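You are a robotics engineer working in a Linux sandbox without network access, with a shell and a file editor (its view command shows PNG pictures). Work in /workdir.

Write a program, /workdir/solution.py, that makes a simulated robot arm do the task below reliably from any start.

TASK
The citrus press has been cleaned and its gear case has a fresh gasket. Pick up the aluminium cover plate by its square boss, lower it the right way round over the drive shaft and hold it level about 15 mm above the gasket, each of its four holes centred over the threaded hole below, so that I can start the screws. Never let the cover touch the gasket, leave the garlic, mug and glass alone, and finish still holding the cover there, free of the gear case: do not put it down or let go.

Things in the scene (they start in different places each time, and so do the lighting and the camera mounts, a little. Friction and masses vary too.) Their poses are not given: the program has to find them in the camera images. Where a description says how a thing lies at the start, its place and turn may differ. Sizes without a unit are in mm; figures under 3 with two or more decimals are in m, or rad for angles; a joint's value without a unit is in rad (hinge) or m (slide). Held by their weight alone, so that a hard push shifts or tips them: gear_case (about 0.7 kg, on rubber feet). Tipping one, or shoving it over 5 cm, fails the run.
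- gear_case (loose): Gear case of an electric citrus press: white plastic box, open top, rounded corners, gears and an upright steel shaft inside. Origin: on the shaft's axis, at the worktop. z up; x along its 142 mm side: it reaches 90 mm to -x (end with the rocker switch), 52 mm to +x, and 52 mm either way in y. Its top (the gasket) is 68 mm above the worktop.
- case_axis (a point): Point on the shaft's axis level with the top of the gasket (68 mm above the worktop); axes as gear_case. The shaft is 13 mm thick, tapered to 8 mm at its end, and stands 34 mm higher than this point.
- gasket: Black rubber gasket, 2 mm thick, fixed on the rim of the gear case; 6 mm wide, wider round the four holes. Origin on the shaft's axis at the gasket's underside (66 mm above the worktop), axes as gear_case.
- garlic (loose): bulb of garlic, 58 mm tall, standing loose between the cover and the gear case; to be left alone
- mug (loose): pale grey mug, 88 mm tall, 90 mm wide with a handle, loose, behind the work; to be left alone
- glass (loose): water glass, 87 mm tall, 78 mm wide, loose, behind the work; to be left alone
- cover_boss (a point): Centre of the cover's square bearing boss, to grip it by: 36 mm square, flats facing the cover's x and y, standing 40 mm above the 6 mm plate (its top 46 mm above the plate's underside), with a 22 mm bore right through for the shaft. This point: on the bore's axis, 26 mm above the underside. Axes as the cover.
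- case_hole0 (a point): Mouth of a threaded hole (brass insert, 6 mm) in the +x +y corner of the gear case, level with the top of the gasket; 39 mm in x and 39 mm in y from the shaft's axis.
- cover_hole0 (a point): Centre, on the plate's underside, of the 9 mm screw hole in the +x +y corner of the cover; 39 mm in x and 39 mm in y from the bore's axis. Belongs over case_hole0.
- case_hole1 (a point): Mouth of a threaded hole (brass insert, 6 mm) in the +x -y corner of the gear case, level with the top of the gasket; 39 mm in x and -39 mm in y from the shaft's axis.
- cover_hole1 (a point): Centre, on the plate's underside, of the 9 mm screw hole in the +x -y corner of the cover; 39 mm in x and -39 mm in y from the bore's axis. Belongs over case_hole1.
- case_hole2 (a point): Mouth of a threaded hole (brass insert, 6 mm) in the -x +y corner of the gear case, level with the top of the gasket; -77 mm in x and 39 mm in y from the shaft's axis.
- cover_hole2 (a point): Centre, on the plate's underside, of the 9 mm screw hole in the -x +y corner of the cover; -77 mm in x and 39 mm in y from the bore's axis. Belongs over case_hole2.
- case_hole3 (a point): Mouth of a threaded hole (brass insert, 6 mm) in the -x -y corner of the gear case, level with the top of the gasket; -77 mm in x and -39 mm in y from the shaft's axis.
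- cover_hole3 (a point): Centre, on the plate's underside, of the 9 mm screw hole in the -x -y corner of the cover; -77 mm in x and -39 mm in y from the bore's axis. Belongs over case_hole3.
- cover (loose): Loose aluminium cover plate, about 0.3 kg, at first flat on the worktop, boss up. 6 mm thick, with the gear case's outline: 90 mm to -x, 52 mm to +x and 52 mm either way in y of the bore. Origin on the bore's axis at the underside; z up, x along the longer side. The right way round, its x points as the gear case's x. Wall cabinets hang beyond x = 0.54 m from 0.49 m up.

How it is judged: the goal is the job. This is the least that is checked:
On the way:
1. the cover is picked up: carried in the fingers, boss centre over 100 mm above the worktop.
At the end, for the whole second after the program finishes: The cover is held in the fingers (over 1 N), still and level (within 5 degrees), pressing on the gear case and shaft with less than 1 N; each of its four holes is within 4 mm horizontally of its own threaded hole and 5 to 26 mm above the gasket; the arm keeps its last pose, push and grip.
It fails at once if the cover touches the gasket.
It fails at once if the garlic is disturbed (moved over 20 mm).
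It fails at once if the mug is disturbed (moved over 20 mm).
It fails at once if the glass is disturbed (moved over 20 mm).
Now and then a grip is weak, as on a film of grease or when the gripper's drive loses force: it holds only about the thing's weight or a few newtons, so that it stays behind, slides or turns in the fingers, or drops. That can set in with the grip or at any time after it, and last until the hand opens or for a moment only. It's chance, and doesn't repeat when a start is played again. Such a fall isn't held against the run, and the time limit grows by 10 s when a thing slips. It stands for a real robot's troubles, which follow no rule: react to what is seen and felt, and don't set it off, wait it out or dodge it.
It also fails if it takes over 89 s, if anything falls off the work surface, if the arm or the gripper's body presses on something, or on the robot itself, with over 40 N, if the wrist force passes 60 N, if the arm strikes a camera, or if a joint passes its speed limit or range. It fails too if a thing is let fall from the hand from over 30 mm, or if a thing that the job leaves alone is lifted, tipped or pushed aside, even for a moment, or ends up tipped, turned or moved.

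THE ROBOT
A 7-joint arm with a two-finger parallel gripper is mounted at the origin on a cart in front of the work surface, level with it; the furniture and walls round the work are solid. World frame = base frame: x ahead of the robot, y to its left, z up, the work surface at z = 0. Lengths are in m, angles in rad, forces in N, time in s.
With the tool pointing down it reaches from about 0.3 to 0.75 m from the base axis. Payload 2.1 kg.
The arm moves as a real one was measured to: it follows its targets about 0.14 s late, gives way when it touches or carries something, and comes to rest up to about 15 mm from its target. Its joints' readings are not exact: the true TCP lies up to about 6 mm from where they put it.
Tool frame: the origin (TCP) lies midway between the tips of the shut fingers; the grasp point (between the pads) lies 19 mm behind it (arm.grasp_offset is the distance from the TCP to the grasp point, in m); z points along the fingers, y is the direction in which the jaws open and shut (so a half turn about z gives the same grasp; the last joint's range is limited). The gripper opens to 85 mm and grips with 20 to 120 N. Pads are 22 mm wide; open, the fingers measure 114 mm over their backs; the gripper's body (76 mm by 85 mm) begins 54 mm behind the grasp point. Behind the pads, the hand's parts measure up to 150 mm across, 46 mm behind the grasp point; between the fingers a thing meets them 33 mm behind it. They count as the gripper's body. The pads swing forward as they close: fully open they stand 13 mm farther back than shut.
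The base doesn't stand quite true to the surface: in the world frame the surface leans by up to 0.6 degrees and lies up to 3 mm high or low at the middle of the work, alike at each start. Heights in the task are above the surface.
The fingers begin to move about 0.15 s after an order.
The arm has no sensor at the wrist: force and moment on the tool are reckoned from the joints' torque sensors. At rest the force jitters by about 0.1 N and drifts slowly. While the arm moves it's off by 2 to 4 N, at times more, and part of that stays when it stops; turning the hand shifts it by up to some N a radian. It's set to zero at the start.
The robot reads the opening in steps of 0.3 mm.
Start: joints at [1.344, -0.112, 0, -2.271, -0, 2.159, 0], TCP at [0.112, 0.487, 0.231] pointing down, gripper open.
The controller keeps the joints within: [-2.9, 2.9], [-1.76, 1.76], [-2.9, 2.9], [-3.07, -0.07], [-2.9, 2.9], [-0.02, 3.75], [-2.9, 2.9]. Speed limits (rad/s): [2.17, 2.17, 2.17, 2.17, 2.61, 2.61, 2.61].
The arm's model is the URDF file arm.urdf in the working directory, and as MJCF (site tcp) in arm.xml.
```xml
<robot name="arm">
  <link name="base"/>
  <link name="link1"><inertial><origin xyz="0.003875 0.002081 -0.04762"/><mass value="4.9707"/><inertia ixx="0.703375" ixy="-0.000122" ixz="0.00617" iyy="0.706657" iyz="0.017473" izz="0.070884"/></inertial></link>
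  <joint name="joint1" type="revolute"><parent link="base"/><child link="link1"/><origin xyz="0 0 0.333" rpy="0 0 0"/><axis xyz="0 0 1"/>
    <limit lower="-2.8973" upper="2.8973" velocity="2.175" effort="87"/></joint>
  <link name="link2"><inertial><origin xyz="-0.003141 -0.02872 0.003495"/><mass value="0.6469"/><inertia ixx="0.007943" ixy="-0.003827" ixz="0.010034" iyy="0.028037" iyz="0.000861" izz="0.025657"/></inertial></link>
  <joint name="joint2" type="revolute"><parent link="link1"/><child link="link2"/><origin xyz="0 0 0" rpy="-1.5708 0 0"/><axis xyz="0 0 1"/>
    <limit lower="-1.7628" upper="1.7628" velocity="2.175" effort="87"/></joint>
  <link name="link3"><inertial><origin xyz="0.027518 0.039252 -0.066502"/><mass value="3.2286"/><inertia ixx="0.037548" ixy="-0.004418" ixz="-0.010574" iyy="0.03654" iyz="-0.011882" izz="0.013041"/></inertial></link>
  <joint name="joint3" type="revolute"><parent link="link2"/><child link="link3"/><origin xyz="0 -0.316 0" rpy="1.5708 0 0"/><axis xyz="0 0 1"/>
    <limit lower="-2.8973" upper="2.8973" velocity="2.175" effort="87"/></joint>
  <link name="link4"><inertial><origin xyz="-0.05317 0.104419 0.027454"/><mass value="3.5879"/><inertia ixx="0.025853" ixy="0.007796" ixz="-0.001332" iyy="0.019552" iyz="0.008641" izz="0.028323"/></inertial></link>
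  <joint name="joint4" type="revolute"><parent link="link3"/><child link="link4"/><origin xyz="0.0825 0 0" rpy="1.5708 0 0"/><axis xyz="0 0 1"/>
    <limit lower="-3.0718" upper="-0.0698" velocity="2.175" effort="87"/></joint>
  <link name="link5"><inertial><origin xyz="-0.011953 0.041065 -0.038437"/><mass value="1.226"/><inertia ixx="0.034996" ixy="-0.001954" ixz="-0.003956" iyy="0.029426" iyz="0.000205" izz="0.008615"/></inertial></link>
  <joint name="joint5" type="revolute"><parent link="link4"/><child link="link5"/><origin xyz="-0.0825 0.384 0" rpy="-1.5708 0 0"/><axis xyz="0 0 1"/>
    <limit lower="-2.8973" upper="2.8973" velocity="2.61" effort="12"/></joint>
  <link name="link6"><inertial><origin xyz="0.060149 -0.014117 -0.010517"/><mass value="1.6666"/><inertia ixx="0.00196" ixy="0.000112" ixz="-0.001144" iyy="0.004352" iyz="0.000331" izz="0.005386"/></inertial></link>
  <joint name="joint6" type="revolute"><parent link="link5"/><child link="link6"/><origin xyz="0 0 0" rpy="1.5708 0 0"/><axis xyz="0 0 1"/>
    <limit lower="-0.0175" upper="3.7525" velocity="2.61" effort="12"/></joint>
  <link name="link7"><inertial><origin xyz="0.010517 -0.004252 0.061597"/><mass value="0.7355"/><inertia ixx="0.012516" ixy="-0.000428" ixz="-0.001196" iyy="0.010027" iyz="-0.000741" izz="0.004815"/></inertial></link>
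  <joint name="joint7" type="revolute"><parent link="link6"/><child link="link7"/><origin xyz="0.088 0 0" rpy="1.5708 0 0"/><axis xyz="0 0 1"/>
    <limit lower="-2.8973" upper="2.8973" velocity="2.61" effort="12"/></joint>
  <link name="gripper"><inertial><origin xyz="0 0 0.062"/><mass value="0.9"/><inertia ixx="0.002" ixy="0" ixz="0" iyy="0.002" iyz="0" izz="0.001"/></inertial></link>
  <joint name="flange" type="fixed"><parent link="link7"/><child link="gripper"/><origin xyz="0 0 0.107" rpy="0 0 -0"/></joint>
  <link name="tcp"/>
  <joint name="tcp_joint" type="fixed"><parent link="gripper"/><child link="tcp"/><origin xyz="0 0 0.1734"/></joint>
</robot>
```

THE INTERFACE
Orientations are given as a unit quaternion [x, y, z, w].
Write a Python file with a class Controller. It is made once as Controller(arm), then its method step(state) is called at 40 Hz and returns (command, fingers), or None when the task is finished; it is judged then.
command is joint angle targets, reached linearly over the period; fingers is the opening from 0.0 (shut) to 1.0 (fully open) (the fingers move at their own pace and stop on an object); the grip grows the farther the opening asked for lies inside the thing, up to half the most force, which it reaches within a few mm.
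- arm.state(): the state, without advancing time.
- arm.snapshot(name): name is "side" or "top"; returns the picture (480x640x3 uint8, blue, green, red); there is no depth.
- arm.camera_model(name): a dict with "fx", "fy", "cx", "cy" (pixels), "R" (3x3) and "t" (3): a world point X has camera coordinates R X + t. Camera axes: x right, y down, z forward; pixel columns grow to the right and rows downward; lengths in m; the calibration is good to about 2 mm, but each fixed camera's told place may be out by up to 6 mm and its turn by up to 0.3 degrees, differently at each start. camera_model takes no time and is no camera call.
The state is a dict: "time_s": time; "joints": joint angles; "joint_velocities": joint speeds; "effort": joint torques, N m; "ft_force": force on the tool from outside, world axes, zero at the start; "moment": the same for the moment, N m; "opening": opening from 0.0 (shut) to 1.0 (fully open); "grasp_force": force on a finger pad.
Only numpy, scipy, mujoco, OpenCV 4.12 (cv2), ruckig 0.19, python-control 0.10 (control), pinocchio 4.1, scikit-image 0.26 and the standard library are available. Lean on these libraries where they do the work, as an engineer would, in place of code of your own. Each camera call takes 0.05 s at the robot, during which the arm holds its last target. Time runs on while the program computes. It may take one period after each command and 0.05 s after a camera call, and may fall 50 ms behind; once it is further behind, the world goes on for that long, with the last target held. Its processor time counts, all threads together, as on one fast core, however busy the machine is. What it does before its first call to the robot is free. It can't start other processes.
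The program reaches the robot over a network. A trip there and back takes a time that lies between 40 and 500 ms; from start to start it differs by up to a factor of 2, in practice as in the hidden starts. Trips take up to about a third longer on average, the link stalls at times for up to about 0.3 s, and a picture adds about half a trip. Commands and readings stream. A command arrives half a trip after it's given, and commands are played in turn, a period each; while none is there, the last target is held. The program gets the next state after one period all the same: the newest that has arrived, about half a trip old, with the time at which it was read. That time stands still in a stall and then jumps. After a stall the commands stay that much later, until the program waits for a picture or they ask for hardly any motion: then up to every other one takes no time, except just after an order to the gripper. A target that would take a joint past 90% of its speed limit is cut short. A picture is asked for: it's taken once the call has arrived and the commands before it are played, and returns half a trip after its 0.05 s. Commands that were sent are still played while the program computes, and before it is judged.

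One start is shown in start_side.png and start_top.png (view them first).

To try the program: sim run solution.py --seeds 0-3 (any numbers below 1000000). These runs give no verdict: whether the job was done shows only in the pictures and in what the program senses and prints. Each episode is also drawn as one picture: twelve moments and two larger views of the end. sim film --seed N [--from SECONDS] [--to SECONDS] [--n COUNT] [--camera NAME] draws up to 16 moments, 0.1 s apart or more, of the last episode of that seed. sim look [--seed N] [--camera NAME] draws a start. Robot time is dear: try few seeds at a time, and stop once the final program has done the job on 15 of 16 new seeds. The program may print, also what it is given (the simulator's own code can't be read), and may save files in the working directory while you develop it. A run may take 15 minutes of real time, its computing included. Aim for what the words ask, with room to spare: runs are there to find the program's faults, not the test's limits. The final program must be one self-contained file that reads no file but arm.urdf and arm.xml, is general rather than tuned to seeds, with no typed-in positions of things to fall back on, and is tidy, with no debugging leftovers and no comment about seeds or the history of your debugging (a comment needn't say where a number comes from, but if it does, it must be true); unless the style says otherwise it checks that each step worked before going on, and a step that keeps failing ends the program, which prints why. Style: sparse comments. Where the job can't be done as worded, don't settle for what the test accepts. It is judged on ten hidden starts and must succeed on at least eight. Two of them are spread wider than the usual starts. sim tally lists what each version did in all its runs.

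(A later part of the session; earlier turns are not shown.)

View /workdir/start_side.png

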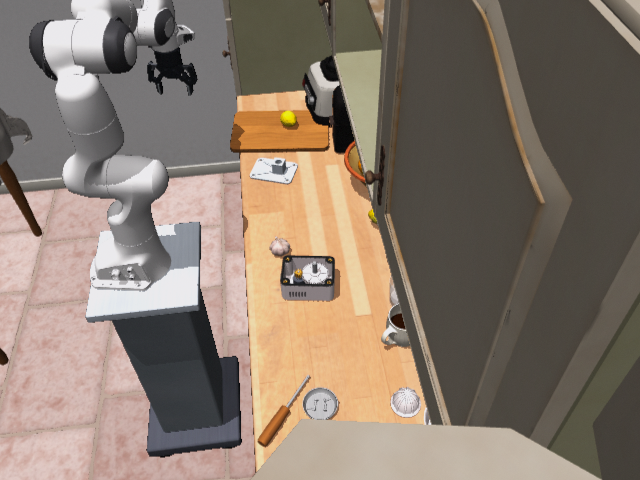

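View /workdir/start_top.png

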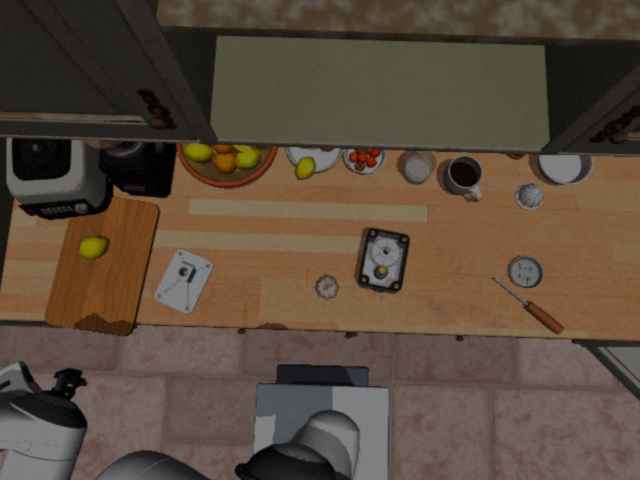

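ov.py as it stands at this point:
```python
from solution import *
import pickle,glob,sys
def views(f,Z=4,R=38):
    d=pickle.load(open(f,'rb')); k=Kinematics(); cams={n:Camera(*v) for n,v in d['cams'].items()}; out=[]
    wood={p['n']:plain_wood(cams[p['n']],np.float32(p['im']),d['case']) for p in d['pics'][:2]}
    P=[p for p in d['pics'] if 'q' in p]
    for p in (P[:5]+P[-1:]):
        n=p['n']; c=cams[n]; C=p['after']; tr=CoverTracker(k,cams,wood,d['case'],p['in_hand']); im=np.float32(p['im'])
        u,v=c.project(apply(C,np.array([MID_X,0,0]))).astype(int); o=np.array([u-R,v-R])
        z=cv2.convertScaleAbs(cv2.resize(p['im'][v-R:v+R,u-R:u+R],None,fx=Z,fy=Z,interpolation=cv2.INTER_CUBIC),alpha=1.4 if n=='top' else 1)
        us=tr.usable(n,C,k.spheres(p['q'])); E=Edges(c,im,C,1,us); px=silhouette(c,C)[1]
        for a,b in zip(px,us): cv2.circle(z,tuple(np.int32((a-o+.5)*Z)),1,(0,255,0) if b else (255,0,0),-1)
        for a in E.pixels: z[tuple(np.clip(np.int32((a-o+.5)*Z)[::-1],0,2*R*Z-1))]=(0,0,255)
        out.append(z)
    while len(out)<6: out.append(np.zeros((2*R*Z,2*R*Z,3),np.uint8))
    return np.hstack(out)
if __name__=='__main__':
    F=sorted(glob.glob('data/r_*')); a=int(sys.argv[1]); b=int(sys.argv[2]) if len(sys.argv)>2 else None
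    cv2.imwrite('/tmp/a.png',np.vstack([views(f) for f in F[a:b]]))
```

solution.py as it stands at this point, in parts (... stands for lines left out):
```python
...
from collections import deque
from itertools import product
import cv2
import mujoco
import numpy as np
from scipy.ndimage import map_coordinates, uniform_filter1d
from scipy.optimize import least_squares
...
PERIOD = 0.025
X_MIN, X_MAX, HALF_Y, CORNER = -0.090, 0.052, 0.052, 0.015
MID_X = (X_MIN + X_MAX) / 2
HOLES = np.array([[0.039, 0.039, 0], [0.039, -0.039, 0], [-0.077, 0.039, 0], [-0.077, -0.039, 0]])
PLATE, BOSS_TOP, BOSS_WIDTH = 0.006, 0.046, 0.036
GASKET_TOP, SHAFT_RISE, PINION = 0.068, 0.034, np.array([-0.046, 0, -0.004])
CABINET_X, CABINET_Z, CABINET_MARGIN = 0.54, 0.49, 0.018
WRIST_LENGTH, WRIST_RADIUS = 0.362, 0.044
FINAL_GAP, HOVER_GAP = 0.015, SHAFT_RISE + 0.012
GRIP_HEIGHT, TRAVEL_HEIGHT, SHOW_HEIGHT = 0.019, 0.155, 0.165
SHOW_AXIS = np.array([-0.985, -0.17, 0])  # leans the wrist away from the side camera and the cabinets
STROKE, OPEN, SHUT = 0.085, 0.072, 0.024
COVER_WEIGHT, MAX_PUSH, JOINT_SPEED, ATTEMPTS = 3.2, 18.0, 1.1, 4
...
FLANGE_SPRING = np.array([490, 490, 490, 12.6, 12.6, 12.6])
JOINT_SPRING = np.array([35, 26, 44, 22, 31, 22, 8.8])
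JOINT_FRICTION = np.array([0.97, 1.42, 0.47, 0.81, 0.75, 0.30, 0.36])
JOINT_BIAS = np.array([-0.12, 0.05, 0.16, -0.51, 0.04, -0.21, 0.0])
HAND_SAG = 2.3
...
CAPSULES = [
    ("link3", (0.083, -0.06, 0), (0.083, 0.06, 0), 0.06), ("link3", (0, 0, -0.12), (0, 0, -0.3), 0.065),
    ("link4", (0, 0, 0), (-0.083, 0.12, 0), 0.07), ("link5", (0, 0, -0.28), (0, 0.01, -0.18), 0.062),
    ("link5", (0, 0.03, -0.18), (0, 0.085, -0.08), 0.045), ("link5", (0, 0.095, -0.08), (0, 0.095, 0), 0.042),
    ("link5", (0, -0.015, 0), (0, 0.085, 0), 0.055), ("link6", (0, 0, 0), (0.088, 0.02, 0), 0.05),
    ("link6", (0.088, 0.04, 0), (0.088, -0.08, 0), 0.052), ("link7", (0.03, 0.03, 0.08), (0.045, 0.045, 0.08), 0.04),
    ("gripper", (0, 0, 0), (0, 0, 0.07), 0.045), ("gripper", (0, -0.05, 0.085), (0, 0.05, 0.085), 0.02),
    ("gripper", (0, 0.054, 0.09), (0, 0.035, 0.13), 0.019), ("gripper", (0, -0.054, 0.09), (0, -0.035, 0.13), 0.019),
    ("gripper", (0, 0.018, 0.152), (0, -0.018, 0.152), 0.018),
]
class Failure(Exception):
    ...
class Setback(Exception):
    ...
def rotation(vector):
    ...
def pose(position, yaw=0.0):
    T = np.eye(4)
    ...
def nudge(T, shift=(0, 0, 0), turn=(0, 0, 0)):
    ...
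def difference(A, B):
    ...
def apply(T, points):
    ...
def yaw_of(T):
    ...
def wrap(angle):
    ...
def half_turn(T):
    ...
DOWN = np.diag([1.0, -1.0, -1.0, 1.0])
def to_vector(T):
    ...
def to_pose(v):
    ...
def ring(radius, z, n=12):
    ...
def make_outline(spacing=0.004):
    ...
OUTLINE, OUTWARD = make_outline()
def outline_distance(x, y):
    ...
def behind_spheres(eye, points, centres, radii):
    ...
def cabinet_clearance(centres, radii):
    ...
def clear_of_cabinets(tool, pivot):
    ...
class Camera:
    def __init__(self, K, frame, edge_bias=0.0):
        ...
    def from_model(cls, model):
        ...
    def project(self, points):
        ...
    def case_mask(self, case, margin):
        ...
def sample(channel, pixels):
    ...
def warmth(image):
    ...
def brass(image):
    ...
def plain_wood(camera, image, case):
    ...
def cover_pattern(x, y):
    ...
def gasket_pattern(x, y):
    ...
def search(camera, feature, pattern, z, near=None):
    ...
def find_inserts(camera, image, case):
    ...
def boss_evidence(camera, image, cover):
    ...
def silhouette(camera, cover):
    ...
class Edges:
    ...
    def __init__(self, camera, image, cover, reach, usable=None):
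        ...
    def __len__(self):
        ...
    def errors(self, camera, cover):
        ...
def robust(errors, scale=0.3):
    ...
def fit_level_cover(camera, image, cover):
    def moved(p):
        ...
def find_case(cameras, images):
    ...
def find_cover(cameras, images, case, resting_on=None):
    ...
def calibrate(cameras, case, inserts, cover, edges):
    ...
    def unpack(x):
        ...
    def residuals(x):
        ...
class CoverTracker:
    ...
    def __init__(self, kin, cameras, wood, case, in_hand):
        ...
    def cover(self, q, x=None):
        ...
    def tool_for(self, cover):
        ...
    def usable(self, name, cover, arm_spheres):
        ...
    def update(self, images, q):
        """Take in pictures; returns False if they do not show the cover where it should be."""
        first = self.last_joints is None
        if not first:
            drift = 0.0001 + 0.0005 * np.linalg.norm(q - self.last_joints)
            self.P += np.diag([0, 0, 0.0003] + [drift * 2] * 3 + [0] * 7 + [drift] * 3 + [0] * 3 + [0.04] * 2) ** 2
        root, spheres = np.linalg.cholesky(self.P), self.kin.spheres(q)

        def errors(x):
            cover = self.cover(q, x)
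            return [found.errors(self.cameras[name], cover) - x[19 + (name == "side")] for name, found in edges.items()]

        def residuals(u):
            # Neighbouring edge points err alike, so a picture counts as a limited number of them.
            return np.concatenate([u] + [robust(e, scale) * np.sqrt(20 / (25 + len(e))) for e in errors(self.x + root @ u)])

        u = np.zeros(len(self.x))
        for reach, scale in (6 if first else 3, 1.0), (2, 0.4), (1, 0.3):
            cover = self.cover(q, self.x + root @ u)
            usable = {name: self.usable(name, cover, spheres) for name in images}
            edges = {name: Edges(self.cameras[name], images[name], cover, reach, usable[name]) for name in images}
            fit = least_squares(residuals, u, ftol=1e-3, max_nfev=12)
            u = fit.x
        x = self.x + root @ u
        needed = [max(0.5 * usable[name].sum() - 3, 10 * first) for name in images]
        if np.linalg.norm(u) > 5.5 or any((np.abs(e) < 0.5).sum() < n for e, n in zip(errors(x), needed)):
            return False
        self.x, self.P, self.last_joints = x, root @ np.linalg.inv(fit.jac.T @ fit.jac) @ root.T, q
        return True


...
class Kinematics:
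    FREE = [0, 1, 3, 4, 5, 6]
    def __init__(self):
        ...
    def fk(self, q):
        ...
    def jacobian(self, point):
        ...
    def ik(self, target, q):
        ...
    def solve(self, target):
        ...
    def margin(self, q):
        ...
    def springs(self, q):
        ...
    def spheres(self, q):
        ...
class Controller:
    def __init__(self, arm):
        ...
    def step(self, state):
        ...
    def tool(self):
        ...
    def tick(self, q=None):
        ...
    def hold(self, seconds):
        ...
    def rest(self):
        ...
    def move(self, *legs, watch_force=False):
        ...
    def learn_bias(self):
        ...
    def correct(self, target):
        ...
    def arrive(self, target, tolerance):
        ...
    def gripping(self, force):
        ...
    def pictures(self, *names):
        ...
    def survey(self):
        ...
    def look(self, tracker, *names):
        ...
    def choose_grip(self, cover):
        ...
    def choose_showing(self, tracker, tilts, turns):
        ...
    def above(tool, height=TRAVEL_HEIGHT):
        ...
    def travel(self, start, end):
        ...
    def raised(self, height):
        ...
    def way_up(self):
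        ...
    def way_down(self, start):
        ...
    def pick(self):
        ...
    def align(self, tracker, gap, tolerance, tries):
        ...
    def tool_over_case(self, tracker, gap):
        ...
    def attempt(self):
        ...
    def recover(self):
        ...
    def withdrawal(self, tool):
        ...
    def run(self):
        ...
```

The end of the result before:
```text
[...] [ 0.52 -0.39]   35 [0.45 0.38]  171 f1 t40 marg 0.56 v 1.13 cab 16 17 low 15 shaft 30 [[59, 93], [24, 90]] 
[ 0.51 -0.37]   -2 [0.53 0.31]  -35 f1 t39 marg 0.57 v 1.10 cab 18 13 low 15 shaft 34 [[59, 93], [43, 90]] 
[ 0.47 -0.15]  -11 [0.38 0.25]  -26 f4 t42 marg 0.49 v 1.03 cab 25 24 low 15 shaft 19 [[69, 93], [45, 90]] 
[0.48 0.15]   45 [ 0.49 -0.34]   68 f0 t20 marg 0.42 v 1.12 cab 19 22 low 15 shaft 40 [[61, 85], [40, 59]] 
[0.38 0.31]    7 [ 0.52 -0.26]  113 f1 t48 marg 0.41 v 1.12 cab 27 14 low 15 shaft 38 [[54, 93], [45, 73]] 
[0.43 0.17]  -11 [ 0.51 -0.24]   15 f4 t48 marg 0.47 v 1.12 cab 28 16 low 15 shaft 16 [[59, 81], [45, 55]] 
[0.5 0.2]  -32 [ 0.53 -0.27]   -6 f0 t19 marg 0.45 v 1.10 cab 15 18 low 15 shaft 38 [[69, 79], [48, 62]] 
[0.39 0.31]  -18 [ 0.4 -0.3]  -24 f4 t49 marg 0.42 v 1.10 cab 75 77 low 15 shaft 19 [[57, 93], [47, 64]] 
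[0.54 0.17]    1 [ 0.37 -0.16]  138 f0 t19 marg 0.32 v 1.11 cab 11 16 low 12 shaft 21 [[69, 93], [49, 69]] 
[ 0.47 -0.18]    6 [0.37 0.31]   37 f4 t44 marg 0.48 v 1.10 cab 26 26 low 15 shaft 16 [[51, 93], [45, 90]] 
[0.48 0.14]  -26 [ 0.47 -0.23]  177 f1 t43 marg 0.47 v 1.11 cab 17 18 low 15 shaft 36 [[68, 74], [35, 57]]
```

```bash
cd /workdir; mv data/r_* old/; cat solution.py dbg_tail.py > dbg.py; time sim run dbg.py --seeds 8-15 | grep -v -e drawn -e '  file'; python ov.py -8
```

View /tmp/a.png

```text
seed 8: ran (35.53 s, 0.47 s of it while the program computed)
  peaks (forces smoothed over 0.04 s; joint_speed as a share of its limit): {'wrist_N': 7.1, 'joint_speed': 0.42}
  printed:
    t1.5 trip 0.36 case [ 476.9 -216.    68. ] 17 cover [465.2 208.4   0.7] -12
    t14.1 True rel [ -7.  160.1  95.1] [-29.3 -13.2 -27.9] innov [-1.2  1.5 -3.5] [-0.1 -0.1  0.2] d [-1.2  0.   1. ] ['63/63 0.25', '93/93 0.16']
    t17.1 True rel [ -9.4 162.1  95.5] [-13.8  -4.5 -16.7] innov [-0.2 -0.5  1.9] [-0.1  0.   0.2] d [-4.   0.1 -1.3] ['34/34 0.15', '86/86 0.19']
    t20.5 True rel [ 0.2  1.5 46.7] [ 0.3 -0.1 -0.1] innov [0.1 1.1 0.7] [ 0.2  0.1 -0. ] d [-4.3  0.1 -1.6] ['30/30 0.13']
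    t23.3 True rel [ 0.4  0.4 15.8] [ 0.  -0.  -0.1] innov [-0.1  0.2  0.1] [ 0.  0. -0.] d [-4.3  0.  -1.8] ['11/11 0.18']
    Holding the cover 15.8 mm above the gasket, holes within 0.8 mm as measured.
    PROBE offset x 0.2 (4.2,-4.7|1.9,1.4) y -0.2 (4.9,-4.6|0.7,-0.4)  believed [0.4 0.4] joints [ 0.   0.4  1.  -2.9  0.2  0.6 -0.6]
seed 9: ran (39.09 s, 0.54 s of it while the program computed)
  peaks (forces smoothed over 0.04 s; joint_speed as a share of its limit): {'wrist_N': 7.2, 'joint_speed': 0.43}
  printed:
    t1.8 trip 0.46 case [504.6 276.2  68.2] 16 cover [ 461.5 -196.6   -0.6] 48
    t14.8 True rel [-34.4 -55.8  94.3] [-31.8  -5.2   0.2] innov [-0.1  4.2 -1.3] [-0.2  0.1  0.4] d [-1.8 -0.  -0.3] ['42/42 0.21', '39/40 0.12']
    t18.3 True rel [-34.  -68.5 136.3] [ -8.1  -2.5 -16.4] innov [-0.8 -1.2 -1.5] [-0.   0.1  0.1] d [ 1.7 -0.1 -1.6] ['50/50 0.13', '50/50 0.10']
    t21.5 True rel [ 0.8  0.1 46. ] [ 0.1 -3.9 -0.4] innov [ 1.  -0.   0.2] [ 0.  -0.3 -0.1] d [ 2.6 -0.1 -0.9] ['20/20 0.10']
    t24.6 True rel [-0.9 -0.4 14.9] [-0.   0.1  0.1] innov [ 0.1 -0.1 -0. ] [-0. -0. -0.] d [ 2.7 -0.  -0.9] ['20/20 0.05']
    t26.2 True rel [-0.4 -0.1 15.3] [-0.   0.  -0.1] innov [ 0. -0. -0.] [ 0. -0.  0.] d [ 2.7 -0.  -0.9] ['21/21 0.09']
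    Holding the cover 15.3 mm above the gasket, holes within 0.4 mm as measured.
    PROBE offset x -1.1 (5.9,-3.7|-0.1,0.5) y -0.2 (5.0,-4.5|0.2,1.3)  believed [-0.4 -0.1] joints [ 1.6  0.4  1.5  0.7  1.1  1.6 -1.4]
seed 10: ran (34.79 s, 0.48 s of it while the program computed)
  peaks (forces smoothed over 0.04 s; joint_speed as a share of its limit): {'wrist_N': 6.04, 'joint_speed': 0.34}
  printed:
    t1.3 trip 0.30 case [ 456.5 -316.1   66.3] -20 cover [496.5 244.6   1.6] 56
    t12.0 True rel [ -0.9 160.8 100.9] [-32.4   2.7  27.9] innov [-1.1  1.5  2.3] [-0.2  0.1  0. ] d [-0.1  0.  -1.4] ['51/51 0.10', '90/90 0.15']
    t14.5 True rel [ -5.2 161.8 100.2] [-20.3  -3.    0.1] innov [-3.1 -0.6 -1.2] [-0.1  0.1  0.1] d [ 6.3 -0.1 -2. ] ['41/41 0.07', '86/86 0.21']
    t17.7 True rel [-0.3  0.5 45.6] [ 0.1 -0.1  0.1] innov [ 0.4 -0.1  0. ] [ 0. -0. -0.] d [ 6.3 -0.1 -2.2] ['25/25 0.08']
    t20.5 True rel [ 1.6  1.4 15.8] [ 0.  -0.   0.1] innov [-0.   0.2  0. ] [0. 0. 0.] d [ 6.3 -0.1 -2.2] ['4/4 0.16']
    t21.8 True rel [ 0.9  0.9 15.4] [ 0.  -0.   0.1] innov [-0.1  0.1  0. ] [0. 0. 0.] d [ 6.3 -0.1 -2.3] ['4/4 0.25']
    t23.1 True rel [ 0.1  0.  15.1] [ 0. -0.  0.] innov [-0.  -0.1 -0.1] [-0.  0.  0.] d [ 6.3 -0.1 -2.3] ['4/4 0.11']
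    Holding the cover 15.1 mm above the gasket, holes within 0.3 mm as measured.
    PROBE offset x 0.8 (3.8,-5.5|0.6,-0.7) y 1.3 (3.6,-6.1|-0.3,-1.1)  believed [0.1 0. ] joints [ 1.7  1.4  1.7 -1.7  0.3 -0.1  0.3]
seed 11: ran (33.26 s, 0.44 s of it while the program computed)
  peaks (forces smoothed over 0.04 s; joint_speed as a share of its limit): {'wrist_N': 7.07, 'joint_speed': 0.41}
  printed:
    t1.4 trip 0.34 case [ 418.  -286.3   66.7] -27 cover [457.3 187.1   1.2] -40
    t12.2 True rel [ -1.4 167.4  97.7] [-31.6  -5.2   0.4] innov [-2.   8.  -2.4] [-0.1 -0.   0.4] d [ 3.  -0.1 -1.1] ['51/51 0.14', '73/84 0.13']
    t15.0 True rel [ -4.3 169.8  96.5] [-20.4  -0.1  17.3] innov [-0.8  0.1  0.5] [ 0.1  0.  -0. ] d [ 5.3 -0.2 -2. ] ['40/40 0.10', '78/81 0.13']
    t18.4 True rel [ 1.   0.1 46.3] [ 0.1 -0.1  0.1] innov [1.3 0.2 0.2] [0.1 0.  0.1] d [ 5.7 -0.2 -2.5] ['26/26 0.08']
    t21.2 True rel [ 0.4 -0.2 15.8] [-0.  -0.  -0.2] innov [0.  0.1 0.1] [ 0.  0. -0.] d [ 5.7 -0.2 -2.5] ['7/7 0.05']
    Holding the cover 15.8 mm above the gasket, holes within 0.8 mm as measured.
    PROBE offset x 0.2 (4.5,-4.9|1.9,1.0) y -0.8 (5.6,-4.0|0.8,-0.5)  believed [ 0.4 -0.2] joints [ 2.   0.3  2.3 -2.   0.9 -0.2  0.1]
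seed 12: ran (34.02 s, 0.52 s of it while the program computed)
  peaks (forces smoothed over 0.04 s; joint_speed as a share of its limit): {'wrist_N': 7.3, 'joint_speed': 0.41}
  printed:
    t1.4 trip 0.34 case [461.3 184.8  67.8] -18 cover [ 468.3 -163.9   -0.2] -52
    t13.2 True rel [ -5.3 -66.7 133.8] [-31.2  -5.2  -0. ] innov [-5.   3.5 -2.2] [0.2 0.2 0.4] d [ 0.6 -0.1 -0.3] ['57/57 0.07', '80/80 0.14']
    t16.4 True rel [ -2.9 -68.  134.8] [-7.9 -1.5  0.6] innov [ 0.7 -0.6 -1.2] [ 0.  -0.1 -0. ] d [-2.9 -0.  -0.1] ['34/34 0.13', '57/57 0.14']
    t19.2 True rel [-0.1  0.7 45.9] [0.  0.1 0.1] innov [-0.2 -0.1 -0.2] [ 0.  0. -0.] d [-3.2 -0.  -0.1] ['37/37 0.12']
    t22.1 True rel [-0.4  0.4 15.3] [ 0.1  0.  -0. ] innov [-0.2 -0.1 -0.2] [-0.  0.  0.] d [-3.4 -0.  -0.1] ['14/14 0.08']
    Holding the cover 15.3 mm above the gasket, holes within 0.6 mm as measured.
    PROBE offset x -0.1 (4.9,-4.7|-0.7,-0.5) y 0.9 (3.8,-5.6|-1.0,0.3)  believed [-0.4  0.4] joints [ 2.4  2.2  2.4 -1.1  2.5  1.7 -0.5]
seed 13: ran (34.08 s, 0.53 s of it while the program computed)
  peaks (forces smoothed over 0.04 s; joint_speed as a share of its limit): {'wrist_N': 7.51, 'joint_speed': 0.42}
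  printed:
    t1.3 trip 0.28 case [491.4 211.   69.1] -14 cover [ 497.8 -147.3    0.3] -71
    t12.6 True rel [-22.5 -65.1 129. ] [-27.6 -13.9 -27.4] innov [-0.7  5.8 -6.1] [ 1.5 -1.1  1.5] d [ 1.4 -0.1  2.2] ['51/51 0.11', '76/76 0.31']
    t15.8 True rel [-23.2 -52.6  92.3] [-6.1 -0.6 17.8] innov [-1.7  1.   1.1] [ 0.5  0.2 -0.3] d [ 3.6 -0.1  1.5] ['50/50 0.22', '51/51 0.23']
    t18.4 True rel [-0.6  0.3 46.1] [ 0.2 -3.  -0. ] innov [ 0.5 -0.1 -0.1] [ 0.2 -0.1 -0. ] d [ 4.  -0.1  1.3] ['36/36 0.10']
    t21.1 True rel [-1.3  0.6 15. ] [0.1 0.2 0.1] innov [-0.1  0.1 -0.1] [ 0.1  0.1 -0. ] d [ 3.9 -0.1  1.4] ['14/14 0.18']
    t22.3 True rel [-0.3  0.1 15.2] [ 0.1  0.  -0.1] innov [-0.   0.  -0.1] [ 0.  0. -0.] d [ 3.8 -0.1  1.4] ['13/13 0.20']
    Holding the cover 15.2 mm above the gasket, holes within 0.4 mm as measured.
    PROBE offset x -0.5 (5.3,-4.2|-0.3,0.4) y -0.5 (5.2,-4.2|0.2,1.2)  believed [-0.3  0.1] joints [ 2.   0.   2.  -0.1  3.   2.9 -0.7]
seed 14: ran (32.77 s, 0.39 s of it while the program computed)
  peaks (forces smoothed over 0.04 s; joint_speed as a share of its limit): {'wrist_N': 4.79, 'joint_speed': 0.43}
  printed:
    t1.1 trip 0.25 case [401.2 314.3  69.1] 21 cover [ 470.7 -330.    -0.3] 5
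    t13.1 True rel [ -6.5 -70.5 134. ] [-29.5 -12.9 -27.9] innov [-7.7 -0.1 -0.2] [0.1 0.1 0.5] d [ 1.5  0.1 -0.2] ['42/42 0.18', '70/70 0.12']
    t16.0 True rel [ -5.6 -72.  136. ] [ -8.   -2.5 -16.3] innov [ 1.1 -1.3 -0.7] [-0.1  0.1  0.2] d [ 4.5  0.1 -1.7] ['48/48 0.18', '47/47 0.11']
    t18.6 True rel [-0.1  0.4 46.1] [0.  0.1 0.1] innov [-0.1 -0.  -0.1] [-0.  0.  0.] d [ 4.5  0.1 -1.7] ['25/25 0.07']
    t21.3 True rel [-0.2  0.1 15.5] [ 0.1  0.  -0.1] innov [ 0.1 -0.1 -0.2] [ 0. -0. -0.] d [ 4.6  0.1 -1.6] ['8/8 0.09']
    Holding the cover 15.5 mm above the gasket, holes within 0.3 mm as measured.
    PROBE offset x 0.1 (4.6,-4.8|-0.8,0.6) y -0.7 (5.5,-4.1|-0.7,0.3)  believed [-0.2  0.1] joints [ 3.   1.8  3.2 -1.3  1.1  0.7 -1.3]
seed 15: ran (33.1 s, 0.48 s of it while the program computed)
  peaks (forces smoothed over 0.04 s; joint_speed as a share of its limit): {'wrist_N': 7.33, 'joint_speed': 0.42}
  printed:
    t1.2 trip 0.26 case [ 440.1 -274.1   65.9] -26 cover [490.2 101.2  -0.4] -15
    t12.2 True rel [ -2.2 122.8  99.7] [-31.9   2.6  28. ] innov [-2.   3.   0.3] [0.2 0.3 0.3] d [-0.8  0.  -1.1] ['34/34 0.11', '83/83 0.19']
    t14.4 True rel [ -4.  163.1  98.9] [-20.1  -0.1  18. ] innov [-0.7 -0.7 -0.2] [-0.  -0.   0.2] d [ 2.2 -0.  -1.9] ['45/45 0.10', '55/55 0.15']
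    t17.6 True rel [-0.7  0.1 45.4] [ 0. -0. -0.] innov [-0.5  0.3 -0.2] [-0.   0.  -0.1] d [ 2.5 -0.  -1.6] ['28/28 0.14']
    t20.3 True rel [ 0.7  0.1 15.6] [-0.1  0.  -0.2] innov [-0.2 -0.2 -0.2] [-0.  0. -0.] d [ 2.6 -0.  -1.6] ['9/9 0.11']
    t21.5 True rel [ 0.5  0.4 15.3] [-0.  0. -0.] innov [-0.1  0.  -0. ] [0. 0. 0.] d [ 2.7 -0.  -1.6] ['9/9 0.09']
    Holding the cover 15.3 mm above the gasket, holes within 0.8 mm as measured.
    PROBE offset x 1.0 (3.7,-5.7|0.9,0.2) y 0.5 (4.3,-5.3|-0.1,-1.4)  believed [0.5 0.4] joints [ 1.6  1.5  1.2 -1.9 -1.2  1.1 -1. ]
8 run

real	3m56.469s
user	0m0.055s
sys	0m0.019s
```

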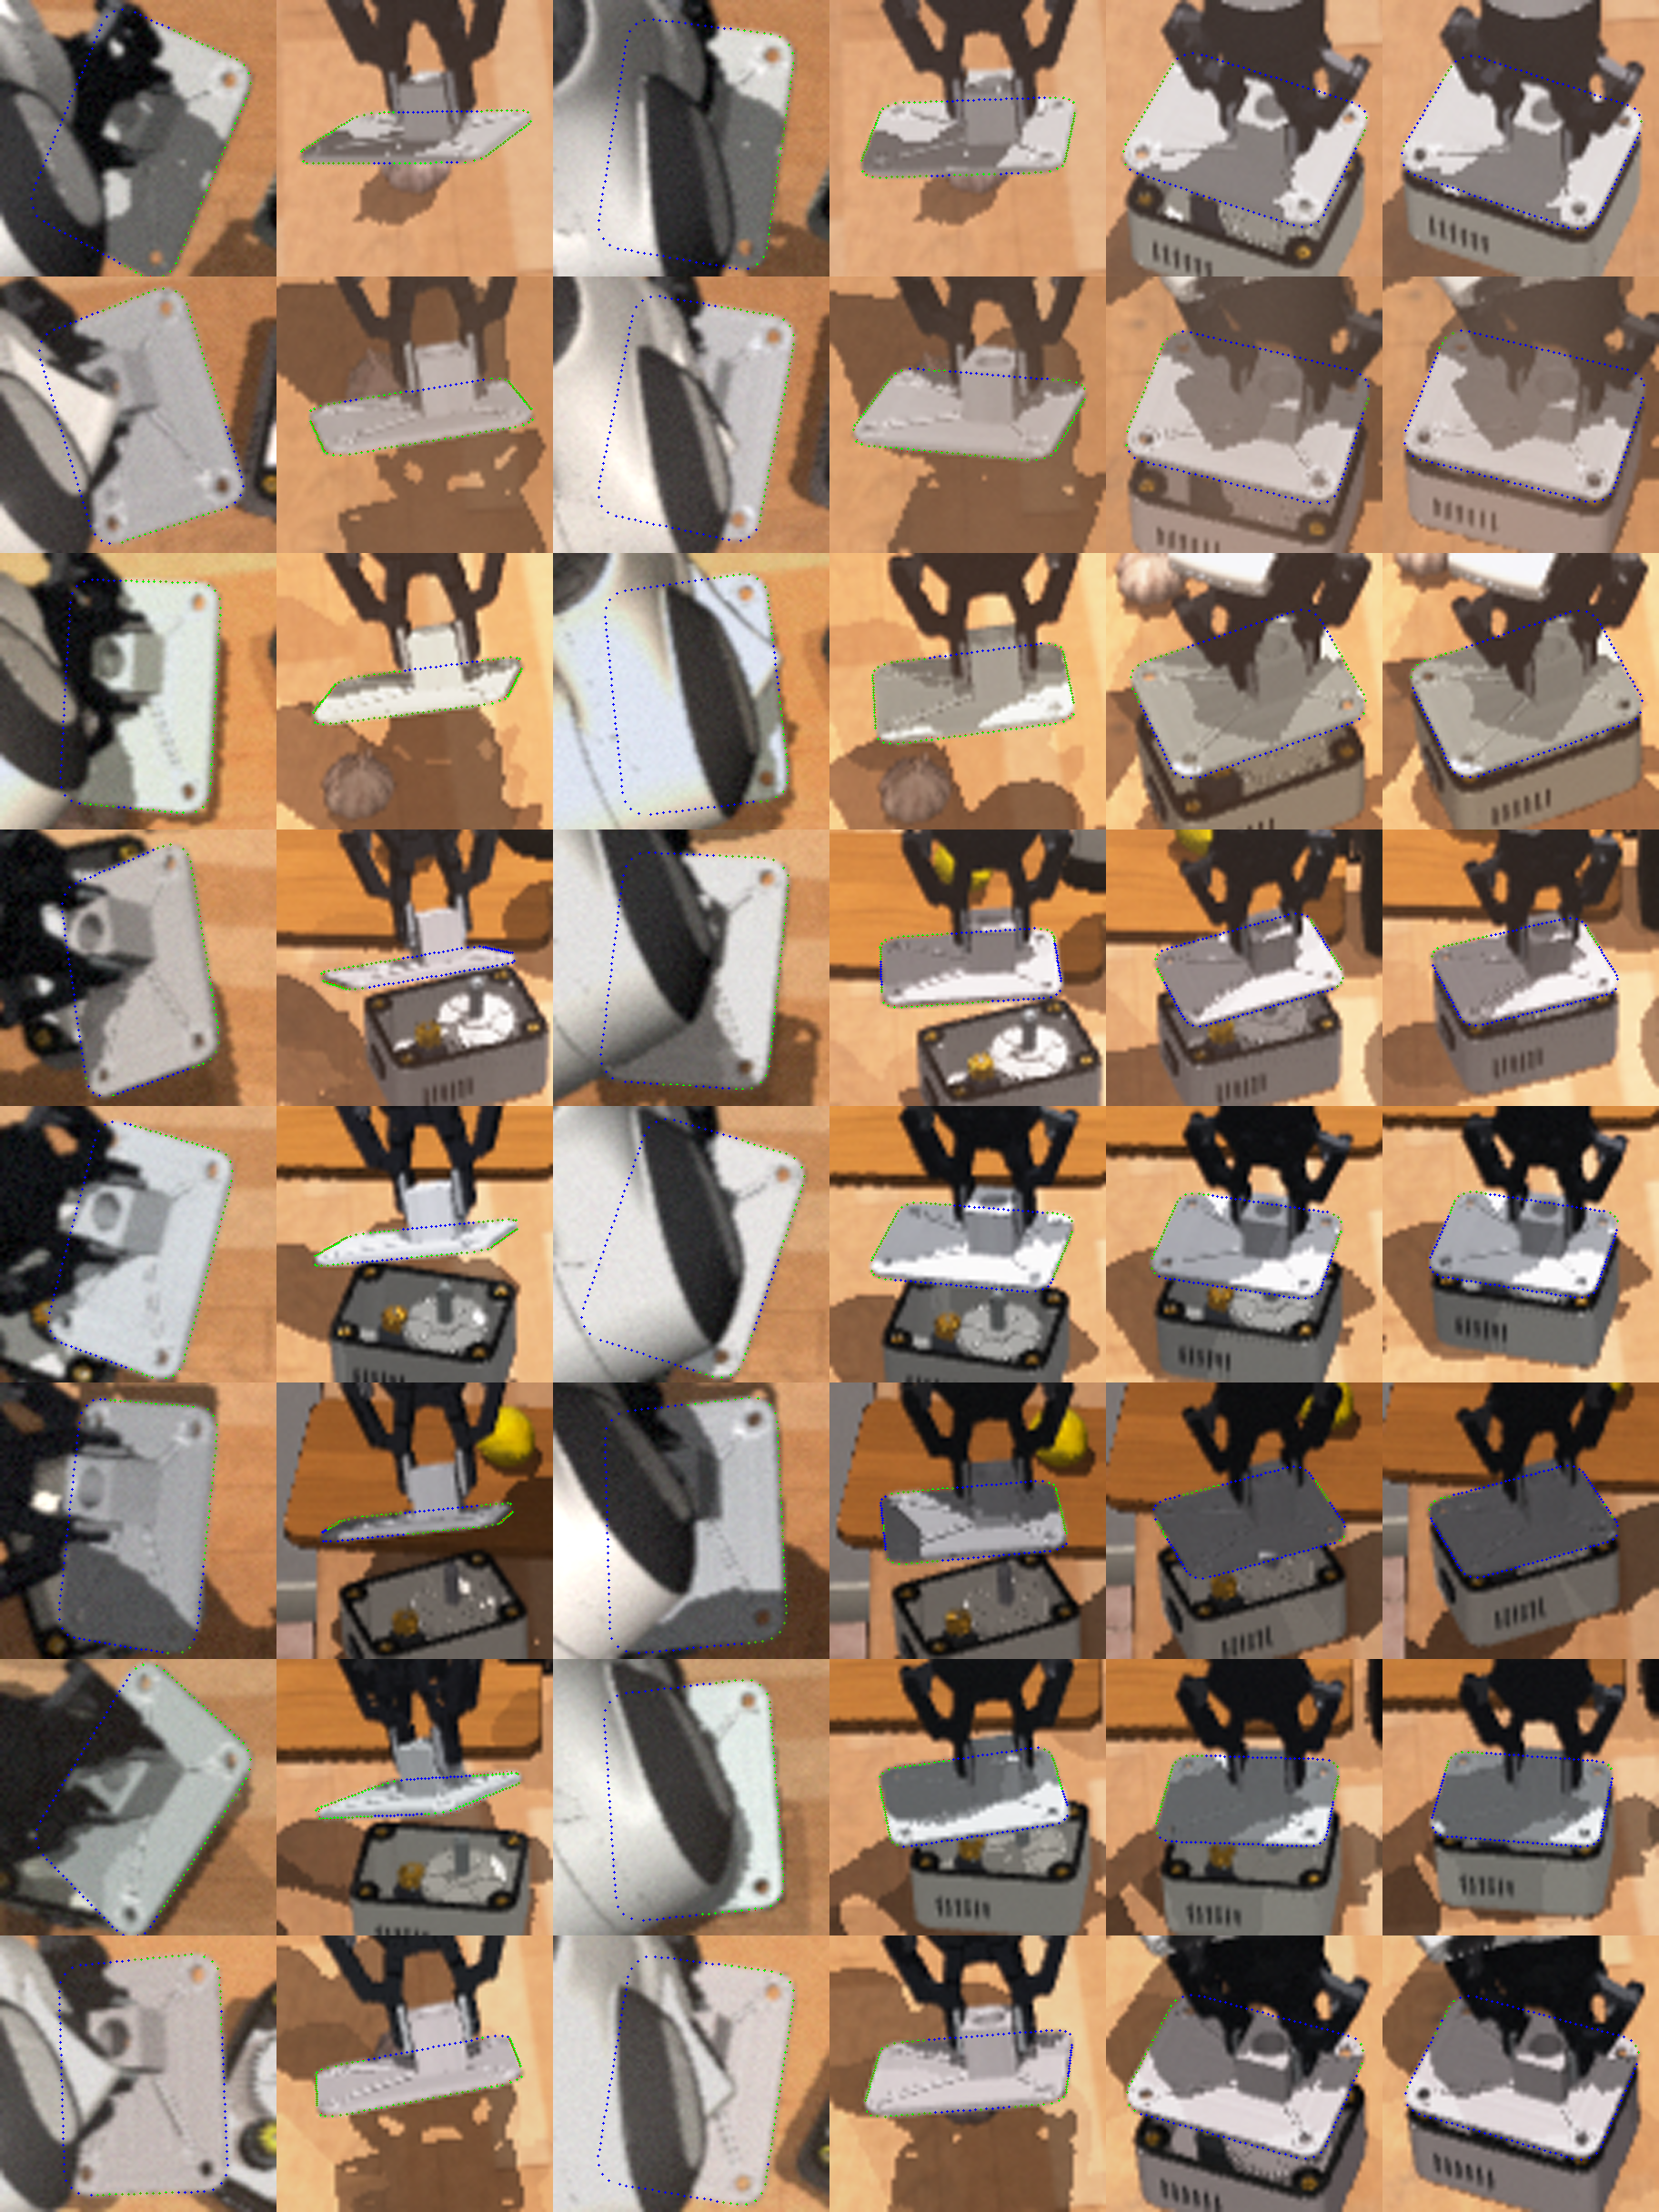

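```bash
cd /workdir; python - <<'E'
s=open('solution.py').read()
def rep(a,b):
    global s
    assert s.count(a)==1,a
    s=s.replace(a,b)
rep("for reach, scale in (6 if first else 3, 1.0), (2, 0.4), (1, 0.3):","for reach, scale in [(6, 1.0)] * first + [(3, 0.7), (2, 0.4), (1, 0.3)]:")
open('solution.py','w').write(s)
E
python replay.py -8 | grep -B9 -A0 ERR | cut -c1-170; python replay.py -8 q | tail -1; python - <<'E'
from solution import *
import pickle,glob
np.set_printoptions(precision=1,suppress=True,linewidth=190)
k=Kinematics()
for f in sorted(glob.glob('data/r_*')):
    d=pickle.load(open(f,'rb')); L=d['log']; ld=np.array([l[5] for l in L])>3; i=np.argmax(ld)
    g=np.array([l[0]['grasp_force'] for l in L])[i:]; P=np.array([k.fk(l[0]['joints'])[:3,3] for l in L]); F=np.array([l[0]['ft_force'] for l in L])
    dz=P[i:i+150]-P[i]; o=np.array([l[0]['opening']*85 for l in L])[i:]
    print('grip %.1f %.2f %.2f'%(g[0],g.min()/g[0],g.max()/g[0]),'open',o.min().round(1),o.max().round(1),'lateral below 62/70mm',[np.linalg.norm(dz[:np.argmax(dz[:,2]>h),:2],axis=1).max().round(4)*1e3 for h in (.062,.07)],'x %.3f'%P[i,0],'min z %.1f'%((P[i+150:,2].min()-P[-1,2])*1e3),'F',np.linalg.norm(F,axis=1).max().round(1))
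E
```

```text
   True innov [-2.   8.  -2.4] rel [ -1.4 167.4  97.7] [-31.6  -5.2   0.4] d [ 3.  -0.1 -1.1] [51, 84] 0.12
   True innov [-0.8  0.1  0.5] rel [ -4.3 169.8  96.5] [-20.4  -0.1  17.3] d [ 5.3 -0.2 -2. ] [40, 81] 0.08
   True innov [1.3 0.2 0.2] rel [ 1.   0.1 46.3] [ 0.1 -0.1  0.1] d [ 5.7 -0.2 -2.5] [26] 0.07
   True innov [0.  0.1 0.1] rel [ 0.4 -0.2 15.8] [-0.  -0.  -0.2] d [ 5.7 -0.2 -2.5] [7] 0.06
82412415 [ 418.  -286.3] ERR [-0.2 -0.6] joints [ 2.   0.3  2.3 -2.   0.9 -0.2  0.1] d [ 5.7 -0.2 -2.5]
   True innov [-1.1  1.5  2.3] rel [ -0.9 160.8 100.9] [-32.4   2.7  27.9] d [-0.1  0.  -1.4] [51, 90] 0.11
   True innov [-3.1 -0.6 -1.2] rel [ -5.2 161.8 100.2] [-20.3  -3.    0.1] d [ 6.3 -0.1 -2.1] [41, 86] 0.08
   True innov [ 0.4 -0.   0. ] rel [-0.3  0.5 45.6] [ 0.1 -0.1  0.1] d [ 6.3 -0.1 -2.2] [25] 0.05
   True innov [-0.   0.2  0. ] rel [ 1.6  1.4 15.8] [0.  0.  0.1] d [ 6.3 -0.1 -2.2] [4] 0.05
   True innov [-0.1  0.1  0. ] rel [ 0.9  0.9 15.4] [ 0.  -0.   0.1] d [ 6.3 -0.1 -2.3] [4] 0.04
   True innov [-0.  -0.1 -0.1] rel [ 0.1  0.  15.1] [ 0. -0.  0.] d [ 6.3 -0.1 -2.3] [4] 0.05
36856560 [ 456.5 -316.1] ERR [0.7 1.2] joints [ 1.7  1.4  1.7 -1.7  0.3 -0.1  0.3] d [ 6.3 -0.1 -2.3]
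   True innov [-1.2  1.5 -3.5] rel [ -7.  160.1  95.1] [-29.3 -13.2 -27.9] d [-1.2  0.   1. ] [63, 93] 0.11
   True innov [-0.2 -0.5  1.9] rel [ -9.4 162.1  95.5] [-13.8  -4.5 -16.7] d [-4.   0.1 -1.3] [34, 86] 0.10
   True innov [0.1 1.1 0.7] rel [ 0.2  1.5 46.7] [ 0.3 -0.1 -0.1] d [-4.3  0.1 -1.6] [30] 0.07
   True innov [-0.1  0.2  0.1] rel [ 0.4  0.4 15.8] [ 0.  -0.  -0.1] d [-4.3  0.  -1.8] [11] 0.06
71416099 [ 476.9 -216. ] ERR [-0.1 -0.6] joints [ 0.   0.4  1.  -2.9  0.2  0.7 -0.6] d [-4.3  0.  -1.8]
   True innov [-0.1  4.2 -1.3] rel [-34.4 -55.8  94.3] [-31.8  -5.2   0.1] d [-1.8 -0.  -0.3] [42, 40] 0.12
   True innov [-0.8 -1.2 -1.5] rel [-34.  -68.5 136.3] [ -8.1  -2.5 -16.4] d [ 1.7 -0.1 -1.6] [50, 50] 0.08
   True innov [ 1.  -0.   0.2] rel [ 0.8  0.1 46. ] [ 0.1 -3.9 -0.4] d [ 2.6 -0.1 -0.9] [20] 0.06
   True innov [ 0.1 -0.1 -0. ] rel [-0.9 -0.4 14.9] [-0.   0.1  0.1] d [ 2.7 -0.  -0.9] [20] 0.05
   True innov [ 0. -0. -0.] rel [-0.4 -0.1 15.3] [-0.   0.  -0.1] d [ 2.7 -0.  -0.9] [21] 0.06
04921062 [504.6 276.2] ERR [-0.7 -0.1] joints [ 1.6  0.4  1.5  0.7  1.1  1.6 -1.4] d [ 2.7 -0.  -0.9]
   True innov [-5.   3.5 -2.2] rel [ -5.3 -66.7 133.8] [-31.2  -5.2  -0. ] d [ 0.6 -0.1 -0.3] [57, 80] 0.14
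   True innov [ 0.7 -0.6 -1.2] rel [ -2.9 -68.  134.8] [-7.9 -1.5  0.6] d [-2.9 -0.  -0.1] [34, 57] 0.09
   True innov [-0.2 -0.1 -0.2] rel [-0.1  0.7 45.9] [0.  0.1 0.1] d [-3.2 -0.  -0.1] [37] 0.06
   True innov [-0.2 -0.1 -0.2] rel [-0.4  0.4 15.3] [ 0.1  0.  -0. ] d [-3.4 -0.  -0.1] [14] 0.06
53324600 [461.3 184.8] ERR [0.3 0.5] joints [ 2.4  2.2  2.4 -1.1  2.5  1.7 -0.5] d [-3.4 -0.  -0.1]
   True innov [-7.7 -0.1 -0.2] rel [ -6.5 -70.5 134. ] [-29.5 -12.9 -27.9] d [ 1.5  0.1 -0.2] [42, 70] 0.11
   True innov [ 1.1 -1.3 -0.7] rel [ -5.6 -72.  136. ] [ -8.   -2.5 -16.3] d [ 4.5  0.1 -1.7] [48, 47] 0.07
   True innov [-0.1 -0.  -0.1] rel [-0.1  0.4 46.1] [0.  0.1 0.1] d [ 4.5  0.1 -1.7] [25] 0.05
   True innov [ 0.1 -0.1 -0.2] rel [-0.2  0.1 15.5] [ 0.1  0.  -0.1] d [ 4.6  0.1 -1.6] [8] 0.05
02938181 [401.2 314.3] ERR [ 0.3 -0.8] joints [ 3.   1.8  3.2 -1.3  1.   0.7 -1.3] d [ 4.6  0.1 -1.6]
   True innov [-0.7  5.8 -6.1] rel [-22.5 -65.1 129. ] [-27.6 -13.9 -27.4] d [ 1.4 -0.1  2.2] [51, 76] 0.12
   True innov [-1.7  1.   1.1] rel [-23.2 -52.6  92.3] [-6.1 -0.6 17.8] d [ 3.6 -0.1  1.5] [50, 51] 0.08
   True innov [ 0.5 -0.1 -0.1] rel [-0.6  0.3 46.1] [ 0.2 -3.  -0. ] d [ 4.  -0.1  1.3] [36] 0.06
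   True innov [-0.1  0.1 -0.1] rel [-1.3  0.6 15. ] [0.1 0.2 0.1] d [ 3.8 -0.1  1.4] [14] 0.05
   True innov [-0.   0.  -0.1] rel [-0.3  0.1 15.2] [ 0.1  0.  -0.1] d [ 3.8 -0.1  1.4] [13] 0.05
61547620 [491.4 211. ] ERR [-0.3 -0.6] joints [ 2.   0.   2.  -0.1  3.   2.9 -0.7] d [ 3.8 -0.1  1.4]
   True innov [-2.   3.   0.3] rel [ -2.2 122.8  99.7] [-31.9   2.6  28. ] d [-0.8  0.  -1.1] [34, 83] 0.12
   True innov [-0.7 -0.7 -0.2] rel [ -4.  163.1  98.9] [-20.1  -0.1  18. ] d [ 2.2 -0.  -1.9] [45, 55] 0.07
   True innov [-0.5  0.3 -0.2] rel [-0.7  0.1 45.4] [ 0. -0. -0.] d [ 2.5 -0.  -1.6] [28] 0.05
   True innov [-0.2 -0.2 -0.2] rel [ 0.7  0.1 15.6] [-0.1  0.  -0.2] d [ 2.6 -0.  -1.6] [9] 0.08
   True innov [-0.1  0.  -0. ] rel [ 0.5  0.4 15.3] [-0.  0. -0.] d [ 2.7 -0.  -1.6] [9] 0.06
78633024 [ 440.1 -274.1] ERR [0.5 0.1] joints [ 1.6  1.5  1.2 -1.9 -1.2  1.1 -1. ] d [ 2.7 -0.  -1.6]
[0.05308064638184104, -0.10489361965402777] [0.4313274676455596, 0.6571773179215666]
grip 62.6 1.00 1.00 open 35.0 35.0 lateral below 62/70mm [np.float64(2.0), np.float64(2.3)] x 0.457 min z -0.5 F 32.7
grip 63.0 1.00 1.00 open 35.0 35.0 lateral below 62/70mm [np.float64(5.0), np.float64(8.4)] x 0.497 min z -0.6 F 6.6
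grip 62.3 1.00 1.00 open 35.0 35.0 lateral below 62/70mm [np.float64(0.4), np.float64(0.4)] x 0.465 min z -0.8 F 12.0
grip 63.2 1.00 1.00 open 34.7 34.7 lateral below 62/70mm [np.float64(0.7), np.float64(0.7)] x 0.461 min z -0.6 F 8.9
grip 63.6 0.99 1.00 open 34.7 34.7 lateral below 62/70mm [np.float64(1.1), np.float64(1.1)] x 0.469 min z -0.6 F 7.0
grip 62.7 1.00 1.00 open 34.7 34.7 lateral below 62/70mm [np.float64(0.7), np.float64(0.7)] x 0.472 min z -0.9 F 9.4
grip 63.3 1.00 1.07 open 34.7 35.0 lateral below 62/70mm [np.float64(4.1000000000000005), np.float64(6.8)] x 0.498 min z -0.6 F 7.9
grip 63.4 1.00 1.00 open 35.0 35.0 lateral below 62/70mm [np.float64(1.9), np.float64(1.9)] x 0.491 min z -0.5 F 33.2
```

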